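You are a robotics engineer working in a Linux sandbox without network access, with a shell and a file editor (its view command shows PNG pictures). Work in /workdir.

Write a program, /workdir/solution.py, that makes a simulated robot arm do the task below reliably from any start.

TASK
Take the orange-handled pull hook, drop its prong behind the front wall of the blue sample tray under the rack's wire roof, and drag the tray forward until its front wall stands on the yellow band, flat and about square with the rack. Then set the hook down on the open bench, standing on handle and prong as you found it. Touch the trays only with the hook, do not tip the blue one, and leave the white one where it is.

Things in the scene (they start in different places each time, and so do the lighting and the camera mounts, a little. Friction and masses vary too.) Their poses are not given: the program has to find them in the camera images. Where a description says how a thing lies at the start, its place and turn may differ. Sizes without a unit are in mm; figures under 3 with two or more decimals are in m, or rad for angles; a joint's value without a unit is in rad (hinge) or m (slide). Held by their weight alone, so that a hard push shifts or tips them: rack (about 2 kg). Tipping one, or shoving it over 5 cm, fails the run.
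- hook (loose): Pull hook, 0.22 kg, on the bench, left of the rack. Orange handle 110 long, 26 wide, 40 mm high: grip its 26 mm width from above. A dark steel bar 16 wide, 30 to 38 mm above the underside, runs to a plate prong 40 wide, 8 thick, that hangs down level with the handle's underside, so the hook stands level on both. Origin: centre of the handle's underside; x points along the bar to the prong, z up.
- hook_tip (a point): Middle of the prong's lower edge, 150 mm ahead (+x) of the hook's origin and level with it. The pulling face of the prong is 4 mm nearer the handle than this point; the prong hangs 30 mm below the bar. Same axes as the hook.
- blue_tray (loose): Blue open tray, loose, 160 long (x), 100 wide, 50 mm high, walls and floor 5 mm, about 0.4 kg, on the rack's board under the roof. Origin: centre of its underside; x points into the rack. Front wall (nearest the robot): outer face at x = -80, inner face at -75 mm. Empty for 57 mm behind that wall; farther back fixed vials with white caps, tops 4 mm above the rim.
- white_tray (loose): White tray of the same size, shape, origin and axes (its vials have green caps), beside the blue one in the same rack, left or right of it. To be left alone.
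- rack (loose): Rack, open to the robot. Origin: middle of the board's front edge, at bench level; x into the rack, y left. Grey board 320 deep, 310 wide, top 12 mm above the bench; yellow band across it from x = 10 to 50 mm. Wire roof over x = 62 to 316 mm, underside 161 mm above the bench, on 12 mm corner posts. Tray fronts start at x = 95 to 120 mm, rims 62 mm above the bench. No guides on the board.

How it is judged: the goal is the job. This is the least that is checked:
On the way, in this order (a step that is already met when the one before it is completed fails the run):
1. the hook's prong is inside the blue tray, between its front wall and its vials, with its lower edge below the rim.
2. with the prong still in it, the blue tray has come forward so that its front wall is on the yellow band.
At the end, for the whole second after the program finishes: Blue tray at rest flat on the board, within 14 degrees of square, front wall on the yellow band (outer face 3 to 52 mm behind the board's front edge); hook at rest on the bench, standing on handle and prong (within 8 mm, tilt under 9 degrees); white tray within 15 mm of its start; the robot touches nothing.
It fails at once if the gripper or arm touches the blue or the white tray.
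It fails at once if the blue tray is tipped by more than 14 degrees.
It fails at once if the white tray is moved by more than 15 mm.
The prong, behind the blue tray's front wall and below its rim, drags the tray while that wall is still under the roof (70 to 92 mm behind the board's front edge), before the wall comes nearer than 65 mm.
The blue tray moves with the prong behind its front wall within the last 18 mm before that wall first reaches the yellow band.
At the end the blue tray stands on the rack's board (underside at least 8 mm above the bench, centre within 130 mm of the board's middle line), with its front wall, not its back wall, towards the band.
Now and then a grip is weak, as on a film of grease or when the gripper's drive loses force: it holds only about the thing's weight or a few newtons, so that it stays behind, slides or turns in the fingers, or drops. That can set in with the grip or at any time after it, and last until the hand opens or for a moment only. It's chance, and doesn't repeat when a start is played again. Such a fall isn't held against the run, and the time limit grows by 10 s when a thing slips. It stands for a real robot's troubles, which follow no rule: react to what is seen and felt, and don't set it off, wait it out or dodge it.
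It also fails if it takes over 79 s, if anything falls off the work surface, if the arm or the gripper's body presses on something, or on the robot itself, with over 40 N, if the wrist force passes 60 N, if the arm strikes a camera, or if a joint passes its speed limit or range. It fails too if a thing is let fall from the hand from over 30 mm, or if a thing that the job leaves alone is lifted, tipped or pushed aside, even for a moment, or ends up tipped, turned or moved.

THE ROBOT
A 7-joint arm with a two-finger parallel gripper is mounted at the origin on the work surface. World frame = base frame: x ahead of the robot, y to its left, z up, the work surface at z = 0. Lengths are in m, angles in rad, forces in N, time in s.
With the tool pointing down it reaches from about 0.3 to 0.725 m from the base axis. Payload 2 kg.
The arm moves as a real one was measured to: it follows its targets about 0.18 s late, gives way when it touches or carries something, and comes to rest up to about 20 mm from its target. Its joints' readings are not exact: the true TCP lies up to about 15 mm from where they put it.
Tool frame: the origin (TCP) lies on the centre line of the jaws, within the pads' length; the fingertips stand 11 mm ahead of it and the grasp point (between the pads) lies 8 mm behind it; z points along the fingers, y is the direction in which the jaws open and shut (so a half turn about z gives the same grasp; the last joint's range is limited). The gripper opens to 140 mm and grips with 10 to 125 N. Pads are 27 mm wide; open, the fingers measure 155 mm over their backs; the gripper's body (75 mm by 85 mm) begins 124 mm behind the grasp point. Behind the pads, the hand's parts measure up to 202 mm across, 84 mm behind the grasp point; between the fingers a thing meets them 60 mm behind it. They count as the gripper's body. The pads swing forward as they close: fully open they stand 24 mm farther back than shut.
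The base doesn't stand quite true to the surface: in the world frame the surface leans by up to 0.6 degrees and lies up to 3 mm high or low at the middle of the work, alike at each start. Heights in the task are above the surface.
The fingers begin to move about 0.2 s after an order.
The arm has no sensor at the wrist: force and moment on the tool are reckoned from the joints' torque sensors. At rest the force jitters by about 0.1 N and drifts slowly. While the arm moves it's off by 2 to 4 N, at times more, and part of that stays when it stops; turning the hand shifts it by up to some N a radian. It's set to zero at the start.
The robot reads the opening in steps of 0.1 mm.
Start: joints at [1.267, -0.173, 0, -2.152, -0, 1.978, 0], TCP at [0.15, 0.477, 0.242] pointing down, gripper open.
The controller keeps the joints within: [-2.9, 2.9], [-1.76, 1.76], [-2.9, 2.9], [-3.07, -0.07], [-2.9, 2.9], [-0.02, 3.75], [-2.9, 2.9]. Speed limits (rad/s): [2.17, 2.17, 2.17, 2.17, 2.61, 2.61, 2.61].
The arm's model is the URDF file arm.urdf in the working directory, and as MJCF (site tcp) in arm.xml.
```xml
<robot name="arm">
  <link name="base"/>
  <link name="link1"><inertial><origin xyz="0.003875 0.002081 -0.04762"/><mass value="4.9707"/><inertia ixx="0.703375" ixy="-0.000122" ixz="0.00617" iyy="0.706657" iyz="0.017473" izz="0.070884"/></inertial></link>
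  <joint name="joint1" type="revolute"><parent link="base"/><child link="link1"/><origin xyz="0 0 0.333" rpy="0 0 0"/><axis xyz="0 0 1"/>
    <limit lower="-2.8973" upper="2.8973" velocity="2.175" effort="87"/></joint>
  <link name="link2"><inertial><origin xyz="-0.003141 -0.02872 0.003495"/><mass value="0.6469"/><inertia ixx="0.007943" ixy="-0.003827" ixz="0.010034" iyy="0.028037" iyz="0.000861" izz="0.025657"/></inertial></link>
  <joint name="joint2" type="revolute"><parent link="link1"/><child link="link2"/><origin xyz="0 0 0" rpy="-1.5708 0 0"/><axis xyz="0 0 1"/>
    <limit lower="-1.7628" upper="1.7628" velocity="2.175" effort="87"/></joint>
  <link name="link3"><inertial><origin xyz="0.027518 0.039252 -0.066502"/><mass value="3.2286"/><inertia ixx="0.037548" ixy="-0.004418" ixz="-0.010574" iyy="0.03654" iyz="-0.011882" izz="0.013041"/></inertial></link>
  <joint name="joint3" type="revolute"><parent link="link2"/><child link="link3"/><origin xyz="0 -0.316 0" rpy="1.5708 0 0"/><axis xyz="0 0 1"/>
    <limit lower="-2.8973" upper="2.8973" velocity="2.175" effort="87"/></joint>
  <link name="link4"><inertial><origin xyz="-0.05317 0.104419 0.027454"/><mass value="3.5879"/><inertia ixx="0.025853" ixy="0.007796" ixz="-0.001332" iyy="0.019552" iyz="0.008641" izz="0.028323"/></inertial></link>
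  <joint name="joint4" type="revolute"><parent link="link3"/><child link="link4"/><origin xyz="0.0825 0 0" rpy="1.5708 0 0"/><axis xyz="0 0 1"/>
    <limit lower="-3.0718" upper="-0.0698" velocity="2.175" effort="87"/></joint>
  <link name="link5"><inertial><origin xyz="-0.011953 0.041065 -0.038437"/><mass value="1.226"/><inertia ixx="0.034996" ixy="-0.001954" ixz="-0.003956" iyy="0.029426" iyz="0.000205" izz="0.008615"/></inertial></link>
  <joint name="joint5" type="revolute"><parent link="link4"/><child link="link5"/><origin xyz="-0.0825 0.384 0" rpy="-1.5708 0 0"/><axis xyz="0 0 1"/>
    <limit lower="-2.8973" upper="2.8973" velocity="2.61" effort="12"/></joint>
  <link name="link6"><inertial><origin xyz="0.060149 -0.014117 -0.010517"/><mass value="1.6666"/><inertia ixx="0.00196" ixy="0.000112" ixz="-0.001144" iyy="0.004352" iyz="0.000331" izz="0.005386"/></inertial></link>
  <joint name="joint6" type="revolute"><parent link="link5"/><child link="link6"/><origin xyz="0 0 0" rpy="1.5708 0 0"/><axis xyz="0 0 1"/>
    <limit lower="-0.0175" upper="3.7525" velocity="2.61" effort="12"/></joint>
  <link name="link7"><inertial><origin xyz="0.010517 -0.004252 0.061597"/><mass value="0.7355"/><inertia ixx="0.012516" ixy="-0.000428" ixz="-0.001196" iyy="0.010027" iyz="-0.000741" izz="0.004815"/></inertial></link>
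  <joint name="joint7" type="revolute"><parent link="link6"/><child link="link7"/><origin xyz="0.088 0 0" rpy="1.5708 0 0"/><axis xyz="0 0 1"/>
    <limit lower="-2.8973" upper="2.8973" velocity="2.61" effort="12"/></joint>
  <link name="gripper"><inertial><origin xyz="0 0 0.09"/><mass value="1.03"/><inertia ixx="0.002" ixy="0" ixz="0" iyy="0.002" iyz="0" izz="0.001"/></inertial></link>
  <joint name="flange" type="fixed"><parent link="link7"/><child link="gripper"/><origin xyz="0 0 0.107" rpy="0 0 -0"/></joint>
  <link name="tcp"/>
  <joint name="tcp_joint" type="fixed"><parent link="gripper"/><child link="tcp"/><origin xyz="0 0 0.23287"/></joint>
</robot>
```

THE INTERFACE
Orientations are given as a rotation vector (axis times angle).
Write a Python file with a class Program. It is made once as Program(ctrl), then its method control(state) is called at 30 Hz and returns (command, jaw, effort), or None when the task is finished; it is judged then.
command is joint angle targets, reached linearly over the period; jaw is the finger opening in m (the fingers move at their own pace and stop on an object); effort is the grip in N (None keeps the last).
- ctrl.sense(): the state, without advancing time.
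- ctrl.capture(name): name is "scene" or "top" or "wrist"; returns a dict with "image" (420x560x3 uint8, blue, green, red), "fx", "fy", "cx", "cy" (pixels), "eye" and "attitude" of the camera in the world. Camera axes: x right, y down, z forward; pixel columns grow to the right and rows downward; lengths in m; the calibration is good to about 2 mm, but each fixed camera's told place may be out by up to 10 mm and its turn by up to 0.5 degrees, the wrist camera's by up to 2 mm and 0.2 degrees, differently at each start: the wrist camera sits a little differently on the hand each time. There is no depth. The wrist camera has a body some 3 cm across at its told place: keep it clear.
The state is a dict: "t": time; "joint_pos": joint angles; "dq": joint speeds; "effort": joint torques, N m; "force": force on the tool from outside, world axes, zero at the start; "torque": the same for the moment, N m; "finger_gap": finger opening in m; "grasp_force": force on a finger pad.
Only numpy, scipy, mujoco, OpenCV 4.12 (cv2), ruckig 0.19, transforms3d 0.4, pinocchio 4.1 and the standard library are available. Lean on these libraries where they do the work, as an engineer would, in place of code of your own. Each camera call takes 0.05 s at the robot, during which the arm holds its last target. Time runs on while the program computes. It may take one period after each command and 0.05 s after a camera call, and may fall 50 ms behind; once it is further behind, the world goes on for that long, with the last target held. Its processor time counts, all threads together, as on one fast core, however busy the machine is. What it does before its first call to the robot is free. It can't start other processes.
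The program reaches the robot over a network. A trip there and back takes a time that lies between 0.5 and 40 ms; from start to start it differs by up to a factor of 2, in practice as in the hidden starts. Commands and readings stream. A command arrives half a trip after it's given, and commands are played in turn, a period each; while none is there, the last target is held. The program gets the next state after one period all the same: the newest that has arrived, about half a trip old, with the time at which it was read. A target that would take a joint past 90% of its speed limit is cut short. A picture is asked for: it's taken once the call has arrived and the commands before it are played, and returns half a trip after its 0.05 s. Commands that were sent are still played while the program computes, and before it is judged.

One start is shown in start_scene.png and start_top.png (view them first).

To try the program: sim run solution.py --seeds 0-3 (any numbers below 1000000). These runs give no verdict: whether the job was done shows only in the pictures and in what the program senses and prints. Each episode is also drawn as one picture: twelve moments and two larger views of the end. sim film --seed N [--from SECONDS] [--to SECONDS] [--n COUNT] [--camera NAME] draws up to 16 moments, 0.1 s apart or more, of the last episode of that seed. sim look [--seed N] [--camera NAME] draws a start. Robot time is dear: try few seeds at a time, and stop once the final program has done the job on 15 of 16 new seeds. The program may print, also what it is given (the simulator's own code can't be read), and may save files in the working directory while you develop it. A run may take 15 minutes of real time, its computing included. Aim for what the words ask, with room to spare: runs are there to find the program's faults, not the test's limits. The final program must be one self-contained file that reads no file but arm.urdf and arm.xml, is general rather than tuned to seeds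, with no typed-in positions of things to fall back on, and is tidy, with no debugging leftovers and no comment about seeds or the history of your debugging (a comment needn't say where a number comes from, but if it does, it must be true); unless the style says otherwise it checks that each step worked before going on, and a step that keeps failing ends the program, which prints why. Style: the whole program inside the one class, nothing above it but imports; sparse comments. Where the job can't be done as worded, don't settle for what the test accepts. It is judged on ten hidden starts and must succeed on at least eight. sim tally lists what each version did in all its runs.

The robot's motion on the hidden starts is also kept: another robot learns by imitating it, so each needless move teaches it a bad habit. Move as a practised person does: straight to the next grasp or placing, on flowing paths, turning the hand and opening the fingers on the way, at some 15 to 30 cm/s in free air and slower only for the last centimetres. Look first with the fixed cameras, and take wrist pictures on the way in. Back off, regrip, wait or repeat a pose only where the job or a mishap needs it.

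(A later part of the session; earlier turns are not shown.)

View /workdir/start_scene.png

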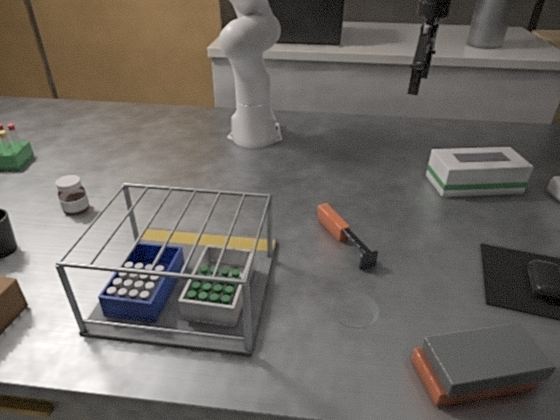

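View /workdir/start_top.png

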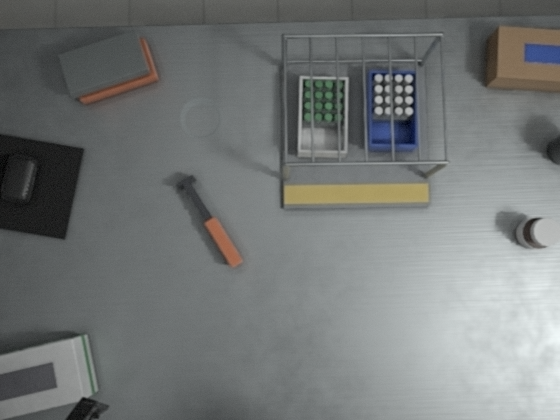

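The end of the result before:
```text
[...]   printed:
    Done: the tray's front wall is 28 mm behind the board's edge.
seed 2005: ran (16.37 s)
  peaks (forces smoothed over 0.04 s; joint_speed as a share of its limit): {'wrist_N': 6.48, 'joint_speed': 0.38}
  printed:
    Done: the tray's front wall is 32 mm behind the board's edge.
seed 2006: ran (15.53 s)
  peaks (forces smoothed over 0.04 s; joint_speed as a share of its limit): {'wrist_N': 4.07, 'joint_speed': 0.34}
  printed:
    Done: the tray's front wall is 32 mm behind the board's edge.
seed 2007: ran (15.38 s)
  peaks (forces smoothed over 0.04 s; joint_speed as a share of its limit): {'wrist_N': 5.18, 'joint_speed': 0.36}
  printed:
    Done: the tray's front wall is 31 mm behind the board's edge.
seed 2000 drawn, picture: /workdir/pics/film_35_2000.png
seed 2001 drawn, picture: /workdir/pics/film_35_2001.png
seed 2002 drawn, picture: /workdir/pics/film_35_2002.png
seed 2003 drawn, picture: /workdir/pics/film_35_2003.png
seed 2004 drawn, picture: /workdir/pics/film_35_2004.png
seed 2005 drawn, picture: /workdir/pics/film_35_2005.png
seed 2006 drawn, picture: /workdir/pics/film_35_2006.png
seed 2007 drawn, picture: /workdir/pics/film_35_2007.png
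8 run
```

```bash
cd /workdir; sim run solution.py --seeds 2008-2015; python -c "
import cv2,glob,numpy as np
I=[cv2.resize(cv2.imread(glob.glob(f'pics/film_*_{s}.png')[0])[675:],None,fx=.8,fy=.8,interpolation=cv2.INTER_AREA) for s in range(2000,2016)]
for k in(0,1): cv2.imwrite(f'/tmp/e{k}.png',np.vstack([np.hstack(I[i:i+2]) for i in range(8*k,8*k+8,2)]))"; sim film --seed 2005 --from 5.8 --to 11.5 --n 16 --camera wrist
```

View /tmp/e0.png

View /tmp/e1.png

```text
seed 2008: ran (13.28 s)
  peaks (forces smoothed over 0.04 s; joint_speed as a share of its limit): {'wrist_N': 4.27, 'joint_speed': 0.36}
  printed:
    Done: the tray's front wall is 33 mm behind the board's edge.
seed 2009: ran (15.82 s)
  peaks (forces smoothed over 0.04 s; joint_speed as a share of its limit): {'wrist_N': 4.4, 'joint_speed': 0.43}
  printed:
    Done: the tray's front wall is 29 mm behind the board's edge.
seed 2010: ran (15.11 s, 0.05 s of it while the program computed)
  peaks (forces smoothed over 0.04 s; joint_speed as a share of its limit): {'wrist_N': 6.11, 'joint_speed': 0.38}
  printed:
    Done: the tray's front wall is 30 mm behind the board's edge.
seed 2011: ran (15.71 s, 0.05 s of it while the program computed)
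  peaks (forces smoothed over 0.04 s; joint_speed as a share of its limit): {'wrist_N': 5.72, 'joint_speed': 0.36}
  printed:
    Done: the tray's front wall is 31 mm behind the board's edge.
seed 2012: ran (14.44 s)
  peaks (forces smoothed over 0.04 s; joint_speed as a share of its limit): {'wrist_N': 6.78, 'joint_speed': 0.44}
  printed:
    Done: the tray's front wall is 29 mm behind the board's edge.
seed 2013: ran (14.17 s)
  peaks (forces smoothed over 0.04 s; joint_speed as a share of its limit): {'wrist_N': 5.75, 'joint_speed': 0.41}
  printed:
    Done: the tray's front wall is 28 mm behind the board's edge.
seed 2014: ran (20.05 s)
  peaks (forces smoothed over 0.04 s; joint_speed as a share of its limit): {'wrist_N': 4.88, 'joint_speed': 0.34}
  printed:
    5.9 s: the hook slipped in the fingers
    Done: the tray's front wall is 29 mm behind the board's edge.
seed 2015: ran (15.22 s)
  peaks (forces smoothed over 0.04 s; joint_speed as a share of its limit): {'wrist_N': 4.41, 'joint_speed': 0.38}
  printed:
    Done: the tray's front wall is 32 mm behind the board's edge.
seed 2008 drawn, picture: /workdir/pics/film_43_2008.png
seed 2009 drawn, picture: /workdir/pics/film_43_2009.png
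seed 2010 drawn, picture: /workdir/pics/film_43_2010.png
seed 2011 drawn, picture: /workdir/pics/film_43_2011.png
seed 2012 drawn, picture: /workdir/pics/film_43_2012.png
seed 2013 drawn, picture: /workdir/pics/film_43_2013.png
seed 2014 drawn, picture: /workdir/pics/film_43_2014.png
seed 2015 drawn, picture: /workdir/pics/film_43_2015.png
8 run
picture: /workdir/pics/part_1_2005.png
```

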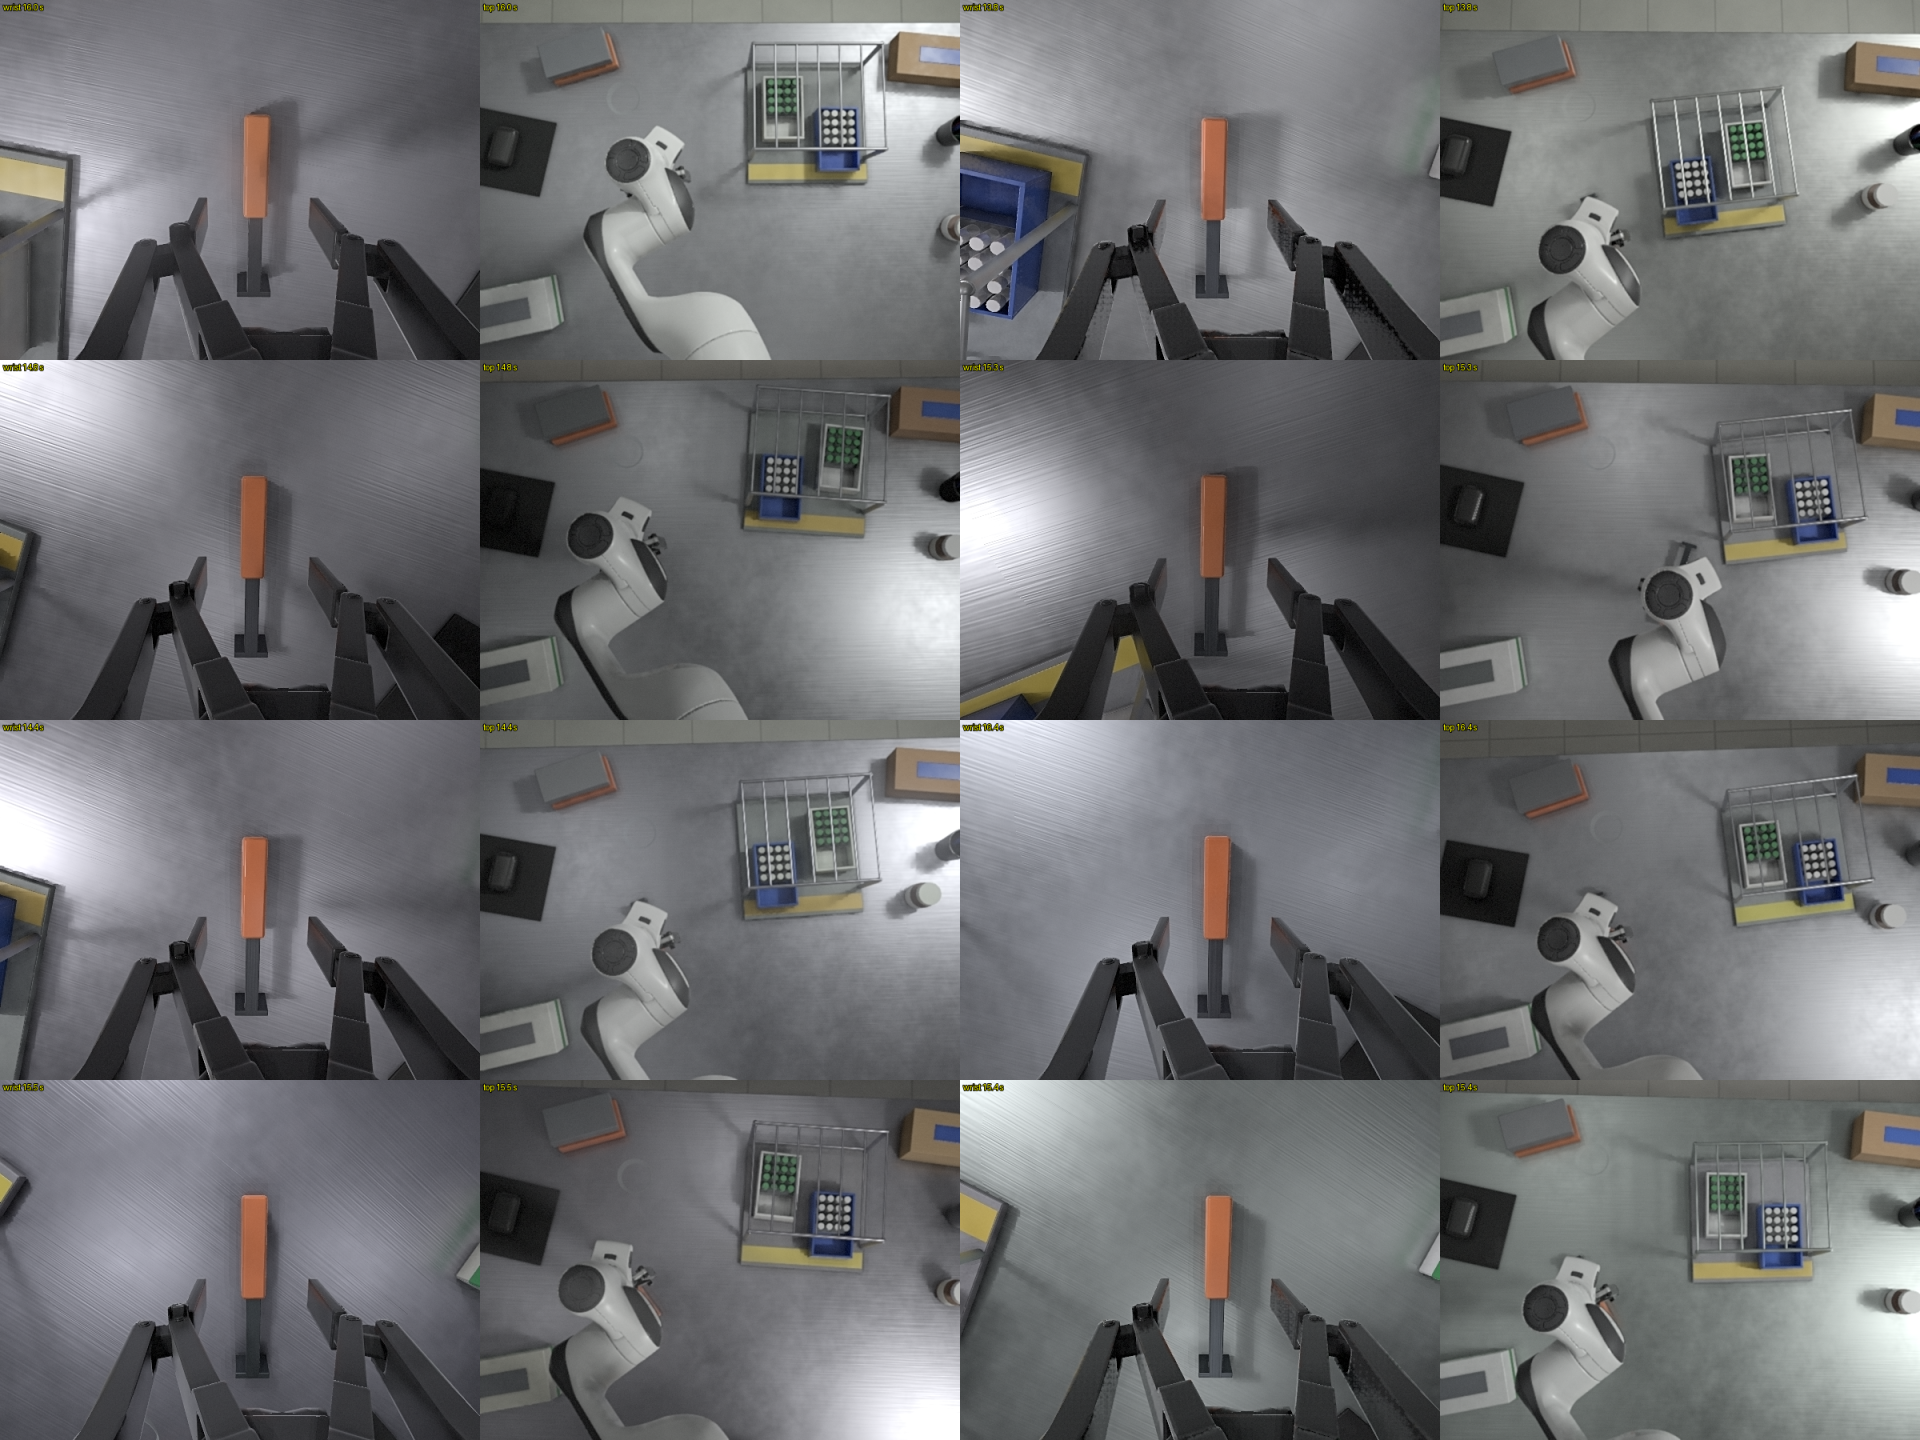

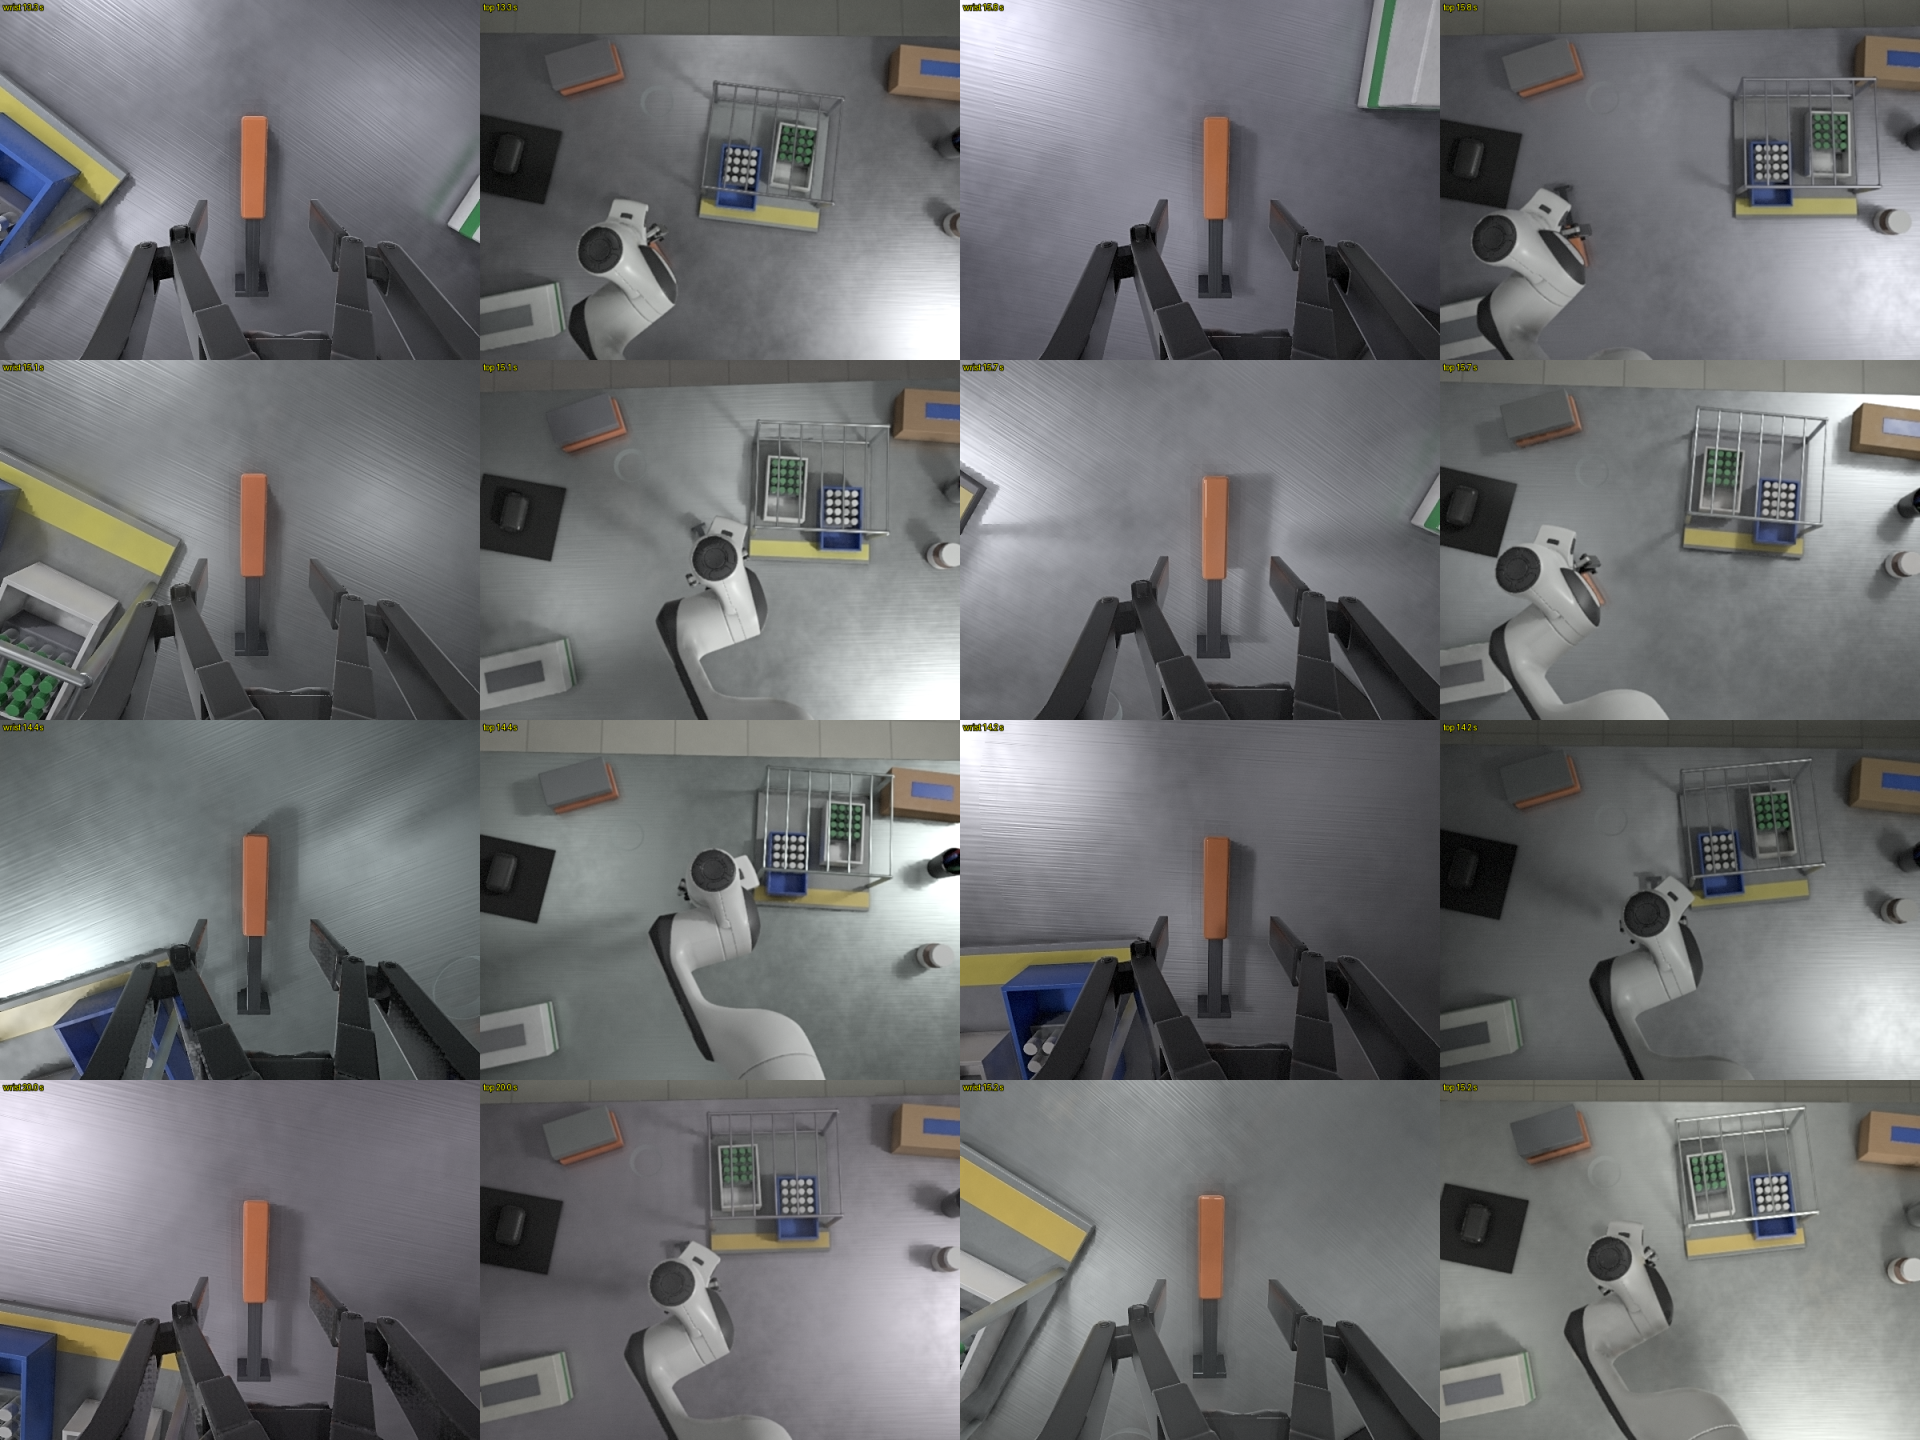

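```bash
cd /workdir; sim film --seed 2014 --from 4.8 --to 10.2 --n 16 --camera wrist; sim film --seed 2012 --from 2.8 --to 13 --n 16 --camera wrist; rm -f /tmp/looks; for s in $(seq 2000 2015); do sim look --seed $s --camera top | awk '{print $2}' >> /tmp/looks; done; python - <<'E'
import cv2,glob,numpy as np
for s,f in zip(range(2000,2016),open('/tmp/looks').read().split()):
    a=cv2.imread(f);b=cv2.resize(cv2.imread(glob.glob(f'pics/film_*_{s}.png')[0])[675:,600:],(560,420),interpolation=cv2.INTER_AREA);o=[]
    def m(i,lo,hi): return cv2.inRange(cv2.cvtColor(cv2.GaussianBlur(i,(3,3),0),cv2.COLOR_BGR2HSV),lo,hi)
    g=[np.argwhere(m(i,(50,70,40),(85,255,255))[:260,230:500]).mean(0) for i in(a,b)]
    y=[]
    for i in(a,b):
        p=np.argwhere(m(i,(20,70,70),(37,255,255))[120:300,230:500]);y.append(np.array([np.percentile(p[:,1],.3),np.percentile(p[:,1],99.7),p[:,0].max()]))
    print(s,'green caps shift px',(g[1]-g[0]).round(1),'band ends/front px',(y[1]-y[0]).round(1))
E
sim tally | tail -8
```

```text
picture: /workdir/pics/part_2_2014.png
picture: /workdir/pics/part_3_2012.png
2000 green caps shift px [-9.5 -6.8] band ends/front px [ -6. -11.  -6.]
2001 green caps shift px [-4.5 -6.7] band ends/front px [-3.4 -8.  -8. ]
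2002 green caps shift px [ -1.7 -10.3] band ends/front px [ -5.  -10.5  -6. ]
2003 green caps shift px [-3.1 -8. ] band ends/front px [ -6. -12.  -7.]
2004 green caps shift px [nan nan] band ends/front px [ -4. -10.  -7.]
2005 green caps shift px [-4.2 -8.2] band ends/front px [ -7.  -11.1  -7. ]
2006 green caps shift px [ 1.2 -8.5] band ends/front px [ -6. -11.  -6.]
2007 green caps shift px [-3.8 -6. ] band ends/front px [ -5. -10.  -7.]
2008 green caps shift px [-4.5 -7.7] band ends/front px [-3.  -8.3 -8. ]
2009 green caps shift px [ -3.1 -11.1] band ends/front px [ -7. -12.  -8.]
2010 green caps shift px [-2.  -6.9] band ends/front px [ -5. -11.  -7.]
2011 green caps shift px [-2.9 -6.7] band ends/front px [ -4.7 -10.   -7. ]
2012 green caps shift px [ 0.7 -8.7] band ends/front px [ -6. -11.  -7.]
2013 green caps shift px [-1.5 -8.2] band ends/front px [ -1.1 -10.   -6. ]
2014 green caps shift px [ 9.1 -3.4] band ends/front px [ -4. -10.  -6.]
2015 green caps shift px [-1.3 -6.4] band ends/front px [-5.  -9.5 -6. ]
version 2, dev/probe1.py: 2 runs, on seeds 0-1; peak wrist force 6 N, highest fall 0 mm, largest shift of a thing to be left alone 0 mm
version 3, dev/run.py: 3 runs, on seeds 2-3,5; peak wrist force 7 N, highest fall 0 mm, largest shift of a thing to be left alone 0 mm
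version 4, dev/run.py: 4 runs, on seeds 100,102-103,105; peak wrist force 17 N, highest fall 53 mm, largest shift of a thing to be left alone 0 mm
version 5, dev/run.py: 5 runs, on seeds 100,124,126,132,138; peak wrist force 7 N, highest fall 38 mm, largest shift of a thing to be left alone 0 mm
version 6, dev/run.py: 5 runs, on seeds 100,124,126,132,138; peak wrist force 11 N, highest fall 42 mm, largest shift of a thing to be left alone 0 mm
version 7, dev/run.py: 3 runs, on seeds 112,114,116; peak wrist force 10 N, highest fall 3 mm, largest shift of a thing to be left alone 0 mm
version 8, dev/run.py: 1 runs, on seeds 112; peak wrist force 6 N, highest fall 0 mm, largest shift of a thing to be left alone 0 mm
version 9, solution.py as it stands: 16 runs, on seeds 2000-2015; peak wrist force 7 N, highest fall 0 mm, largest shift of a thing to be left alone 0 mm
<stdin>:5: RuntimeWarning: Mean of empty slice.
numpy/_core/_methods.py:136: RuntimeWarning: invalid value encountered in divide
  ret = um.true_divide(
```

View /workdir/pics/part_2_2014.png

View /workdir/pics/part_3_2012.png

```bash
cd /workdir; grep -n '#' solution.py; grep -n 'print\|open(' solution.py; wc -l solution.py
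```

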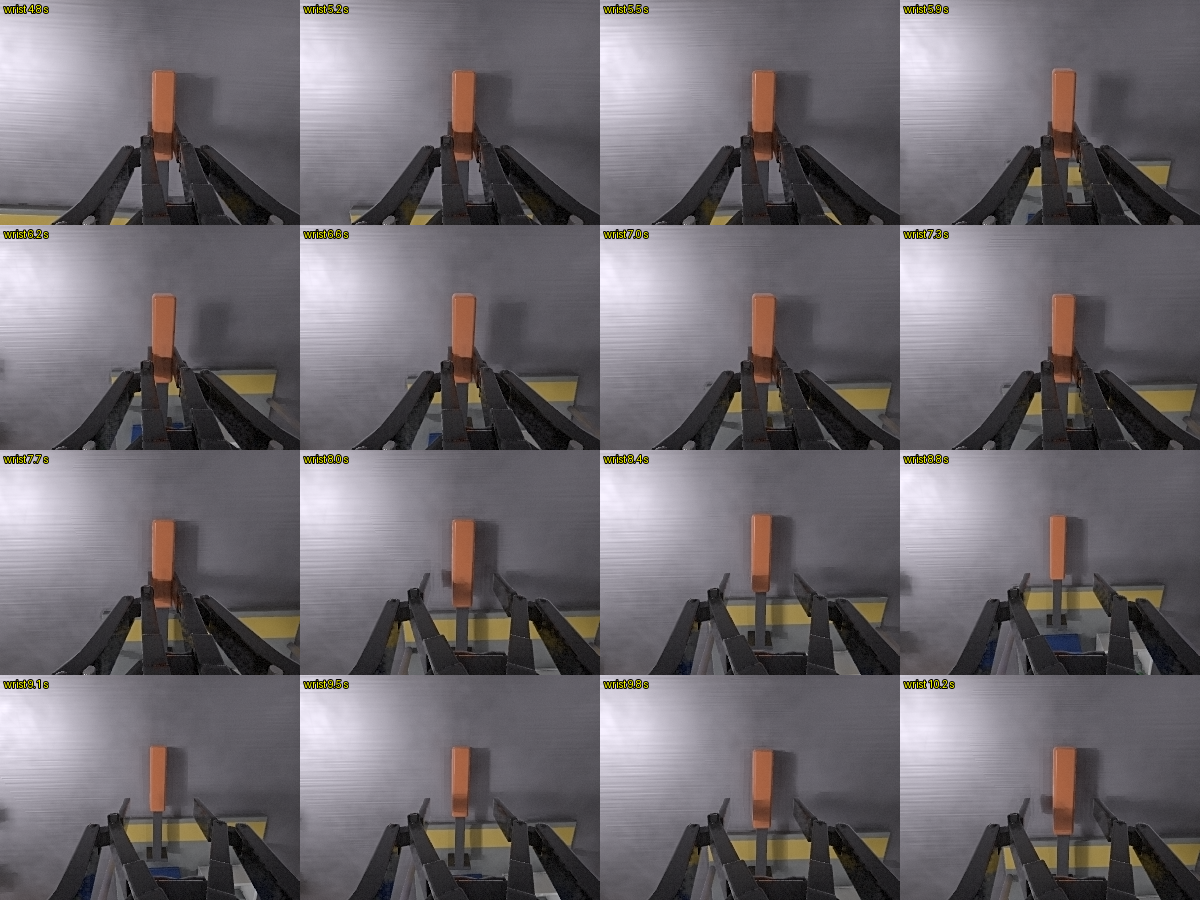

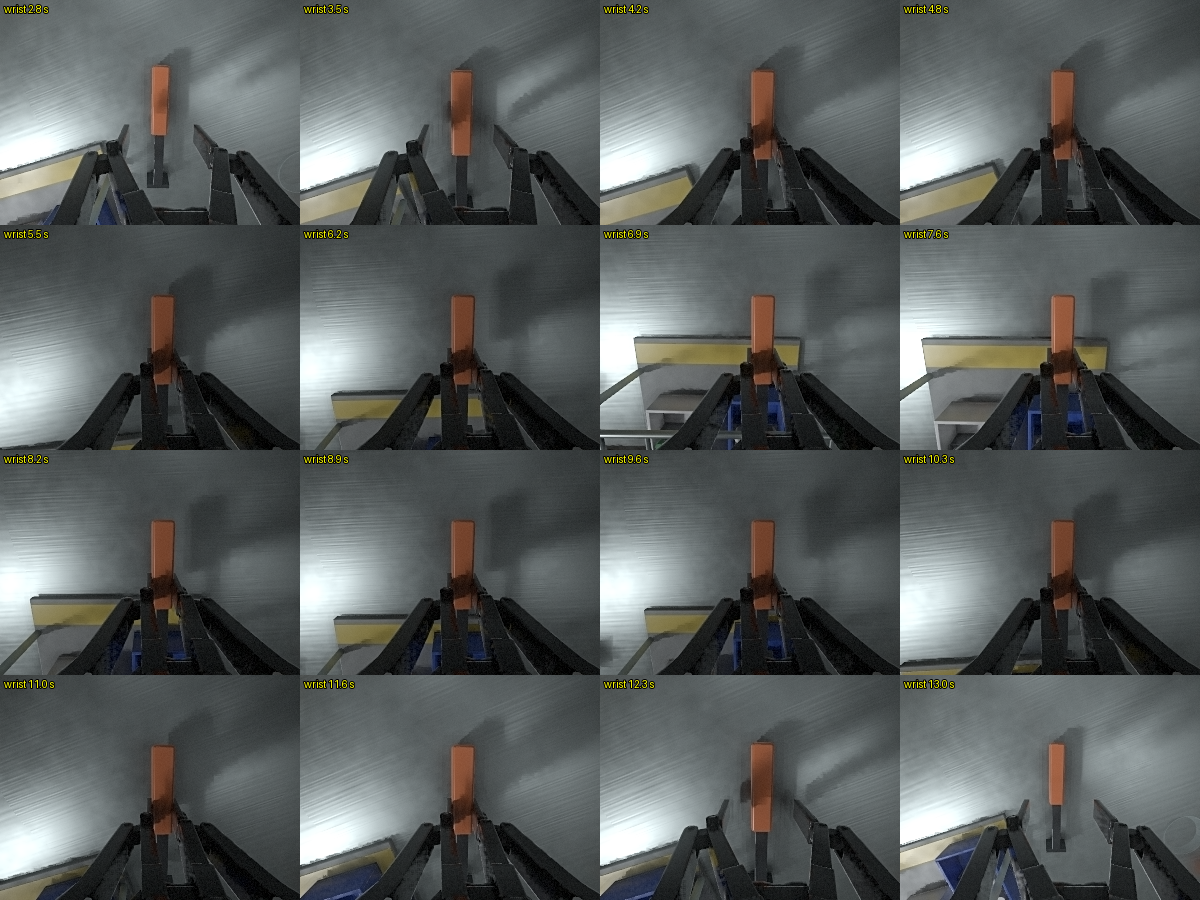

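```text
15:    LAG = .23       # time by which the arm trails its path
16:    BLEND = .4      # time over which one leg of a path merges into the next
17:    GLANCE = .4     # time between wrist pictures while moving
19:    NEAREST = .315  # least distance of the upright hand from the base, for the elbow's sake
21:    GRASP = (.025, 0, .021)     # TCP in the hook's frame
22:    TIP = (.150, 0, 0)          # in the hook's frame
23:    POCKET = (-.051, 0, 0)      # where the prong goes, in the tray's frame
25:    # Heights of the prong's lower edge. Carried low, a hook that slides down stays upright between the pads.
28:    # Boxes in a thing's own frame: low corner, high corner, colour, radius of the edges.
34:    # What the gripper and the wrist above it hide from the top camera.
37:    # HSV range, weights on (B, G, R) that make the colour stand out, least step at an edge.
56:        self.grip = None    # the hook in the hand's frame, while it is held
57:        self.home = None    # where the hook was found
65:    # ---- the job ----
112:        # A tray that stands deep needs a grip farther back, to keep the hand clear of the roof.
125:            # What the wrist camera corrected for the hook holds roughly for the rack too.
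280:    # ---- where things are ----
339:    # ---- watching while moving ----
343:        model = self.HOOK if self.lie[0] > -.1 else self.HOOK[:2]   # the tray hides a prong that is in it
345:        # From the side the fingers hide part of the hook, and its height cannot be told.
376:    # ---- motion ----
390:        # The arm's target stands still during a picture, so aim at the middle of that pause.
447:        # The joints are soft and have friction: steer them to where the path was one lag ago.
476:    # ---- geometry ----
498:    # ---- finding things ----
520:        # The arm or a roof wire may hide a side: then try the tray from each corner of what shows.
566:            # An outline says little about pitch, so take that from what the hook can be resting on.
585:    # ---- pictures ----
80:                    print(f"{self.state['t']:.1f} s: {mishap}")
87:                    print(f"Done: the tray's front wall is {self.tray_front() * 1000:.0f} mm behind the board's edge.")
91:            print("Stopped:", failure)
734 solution.py
```

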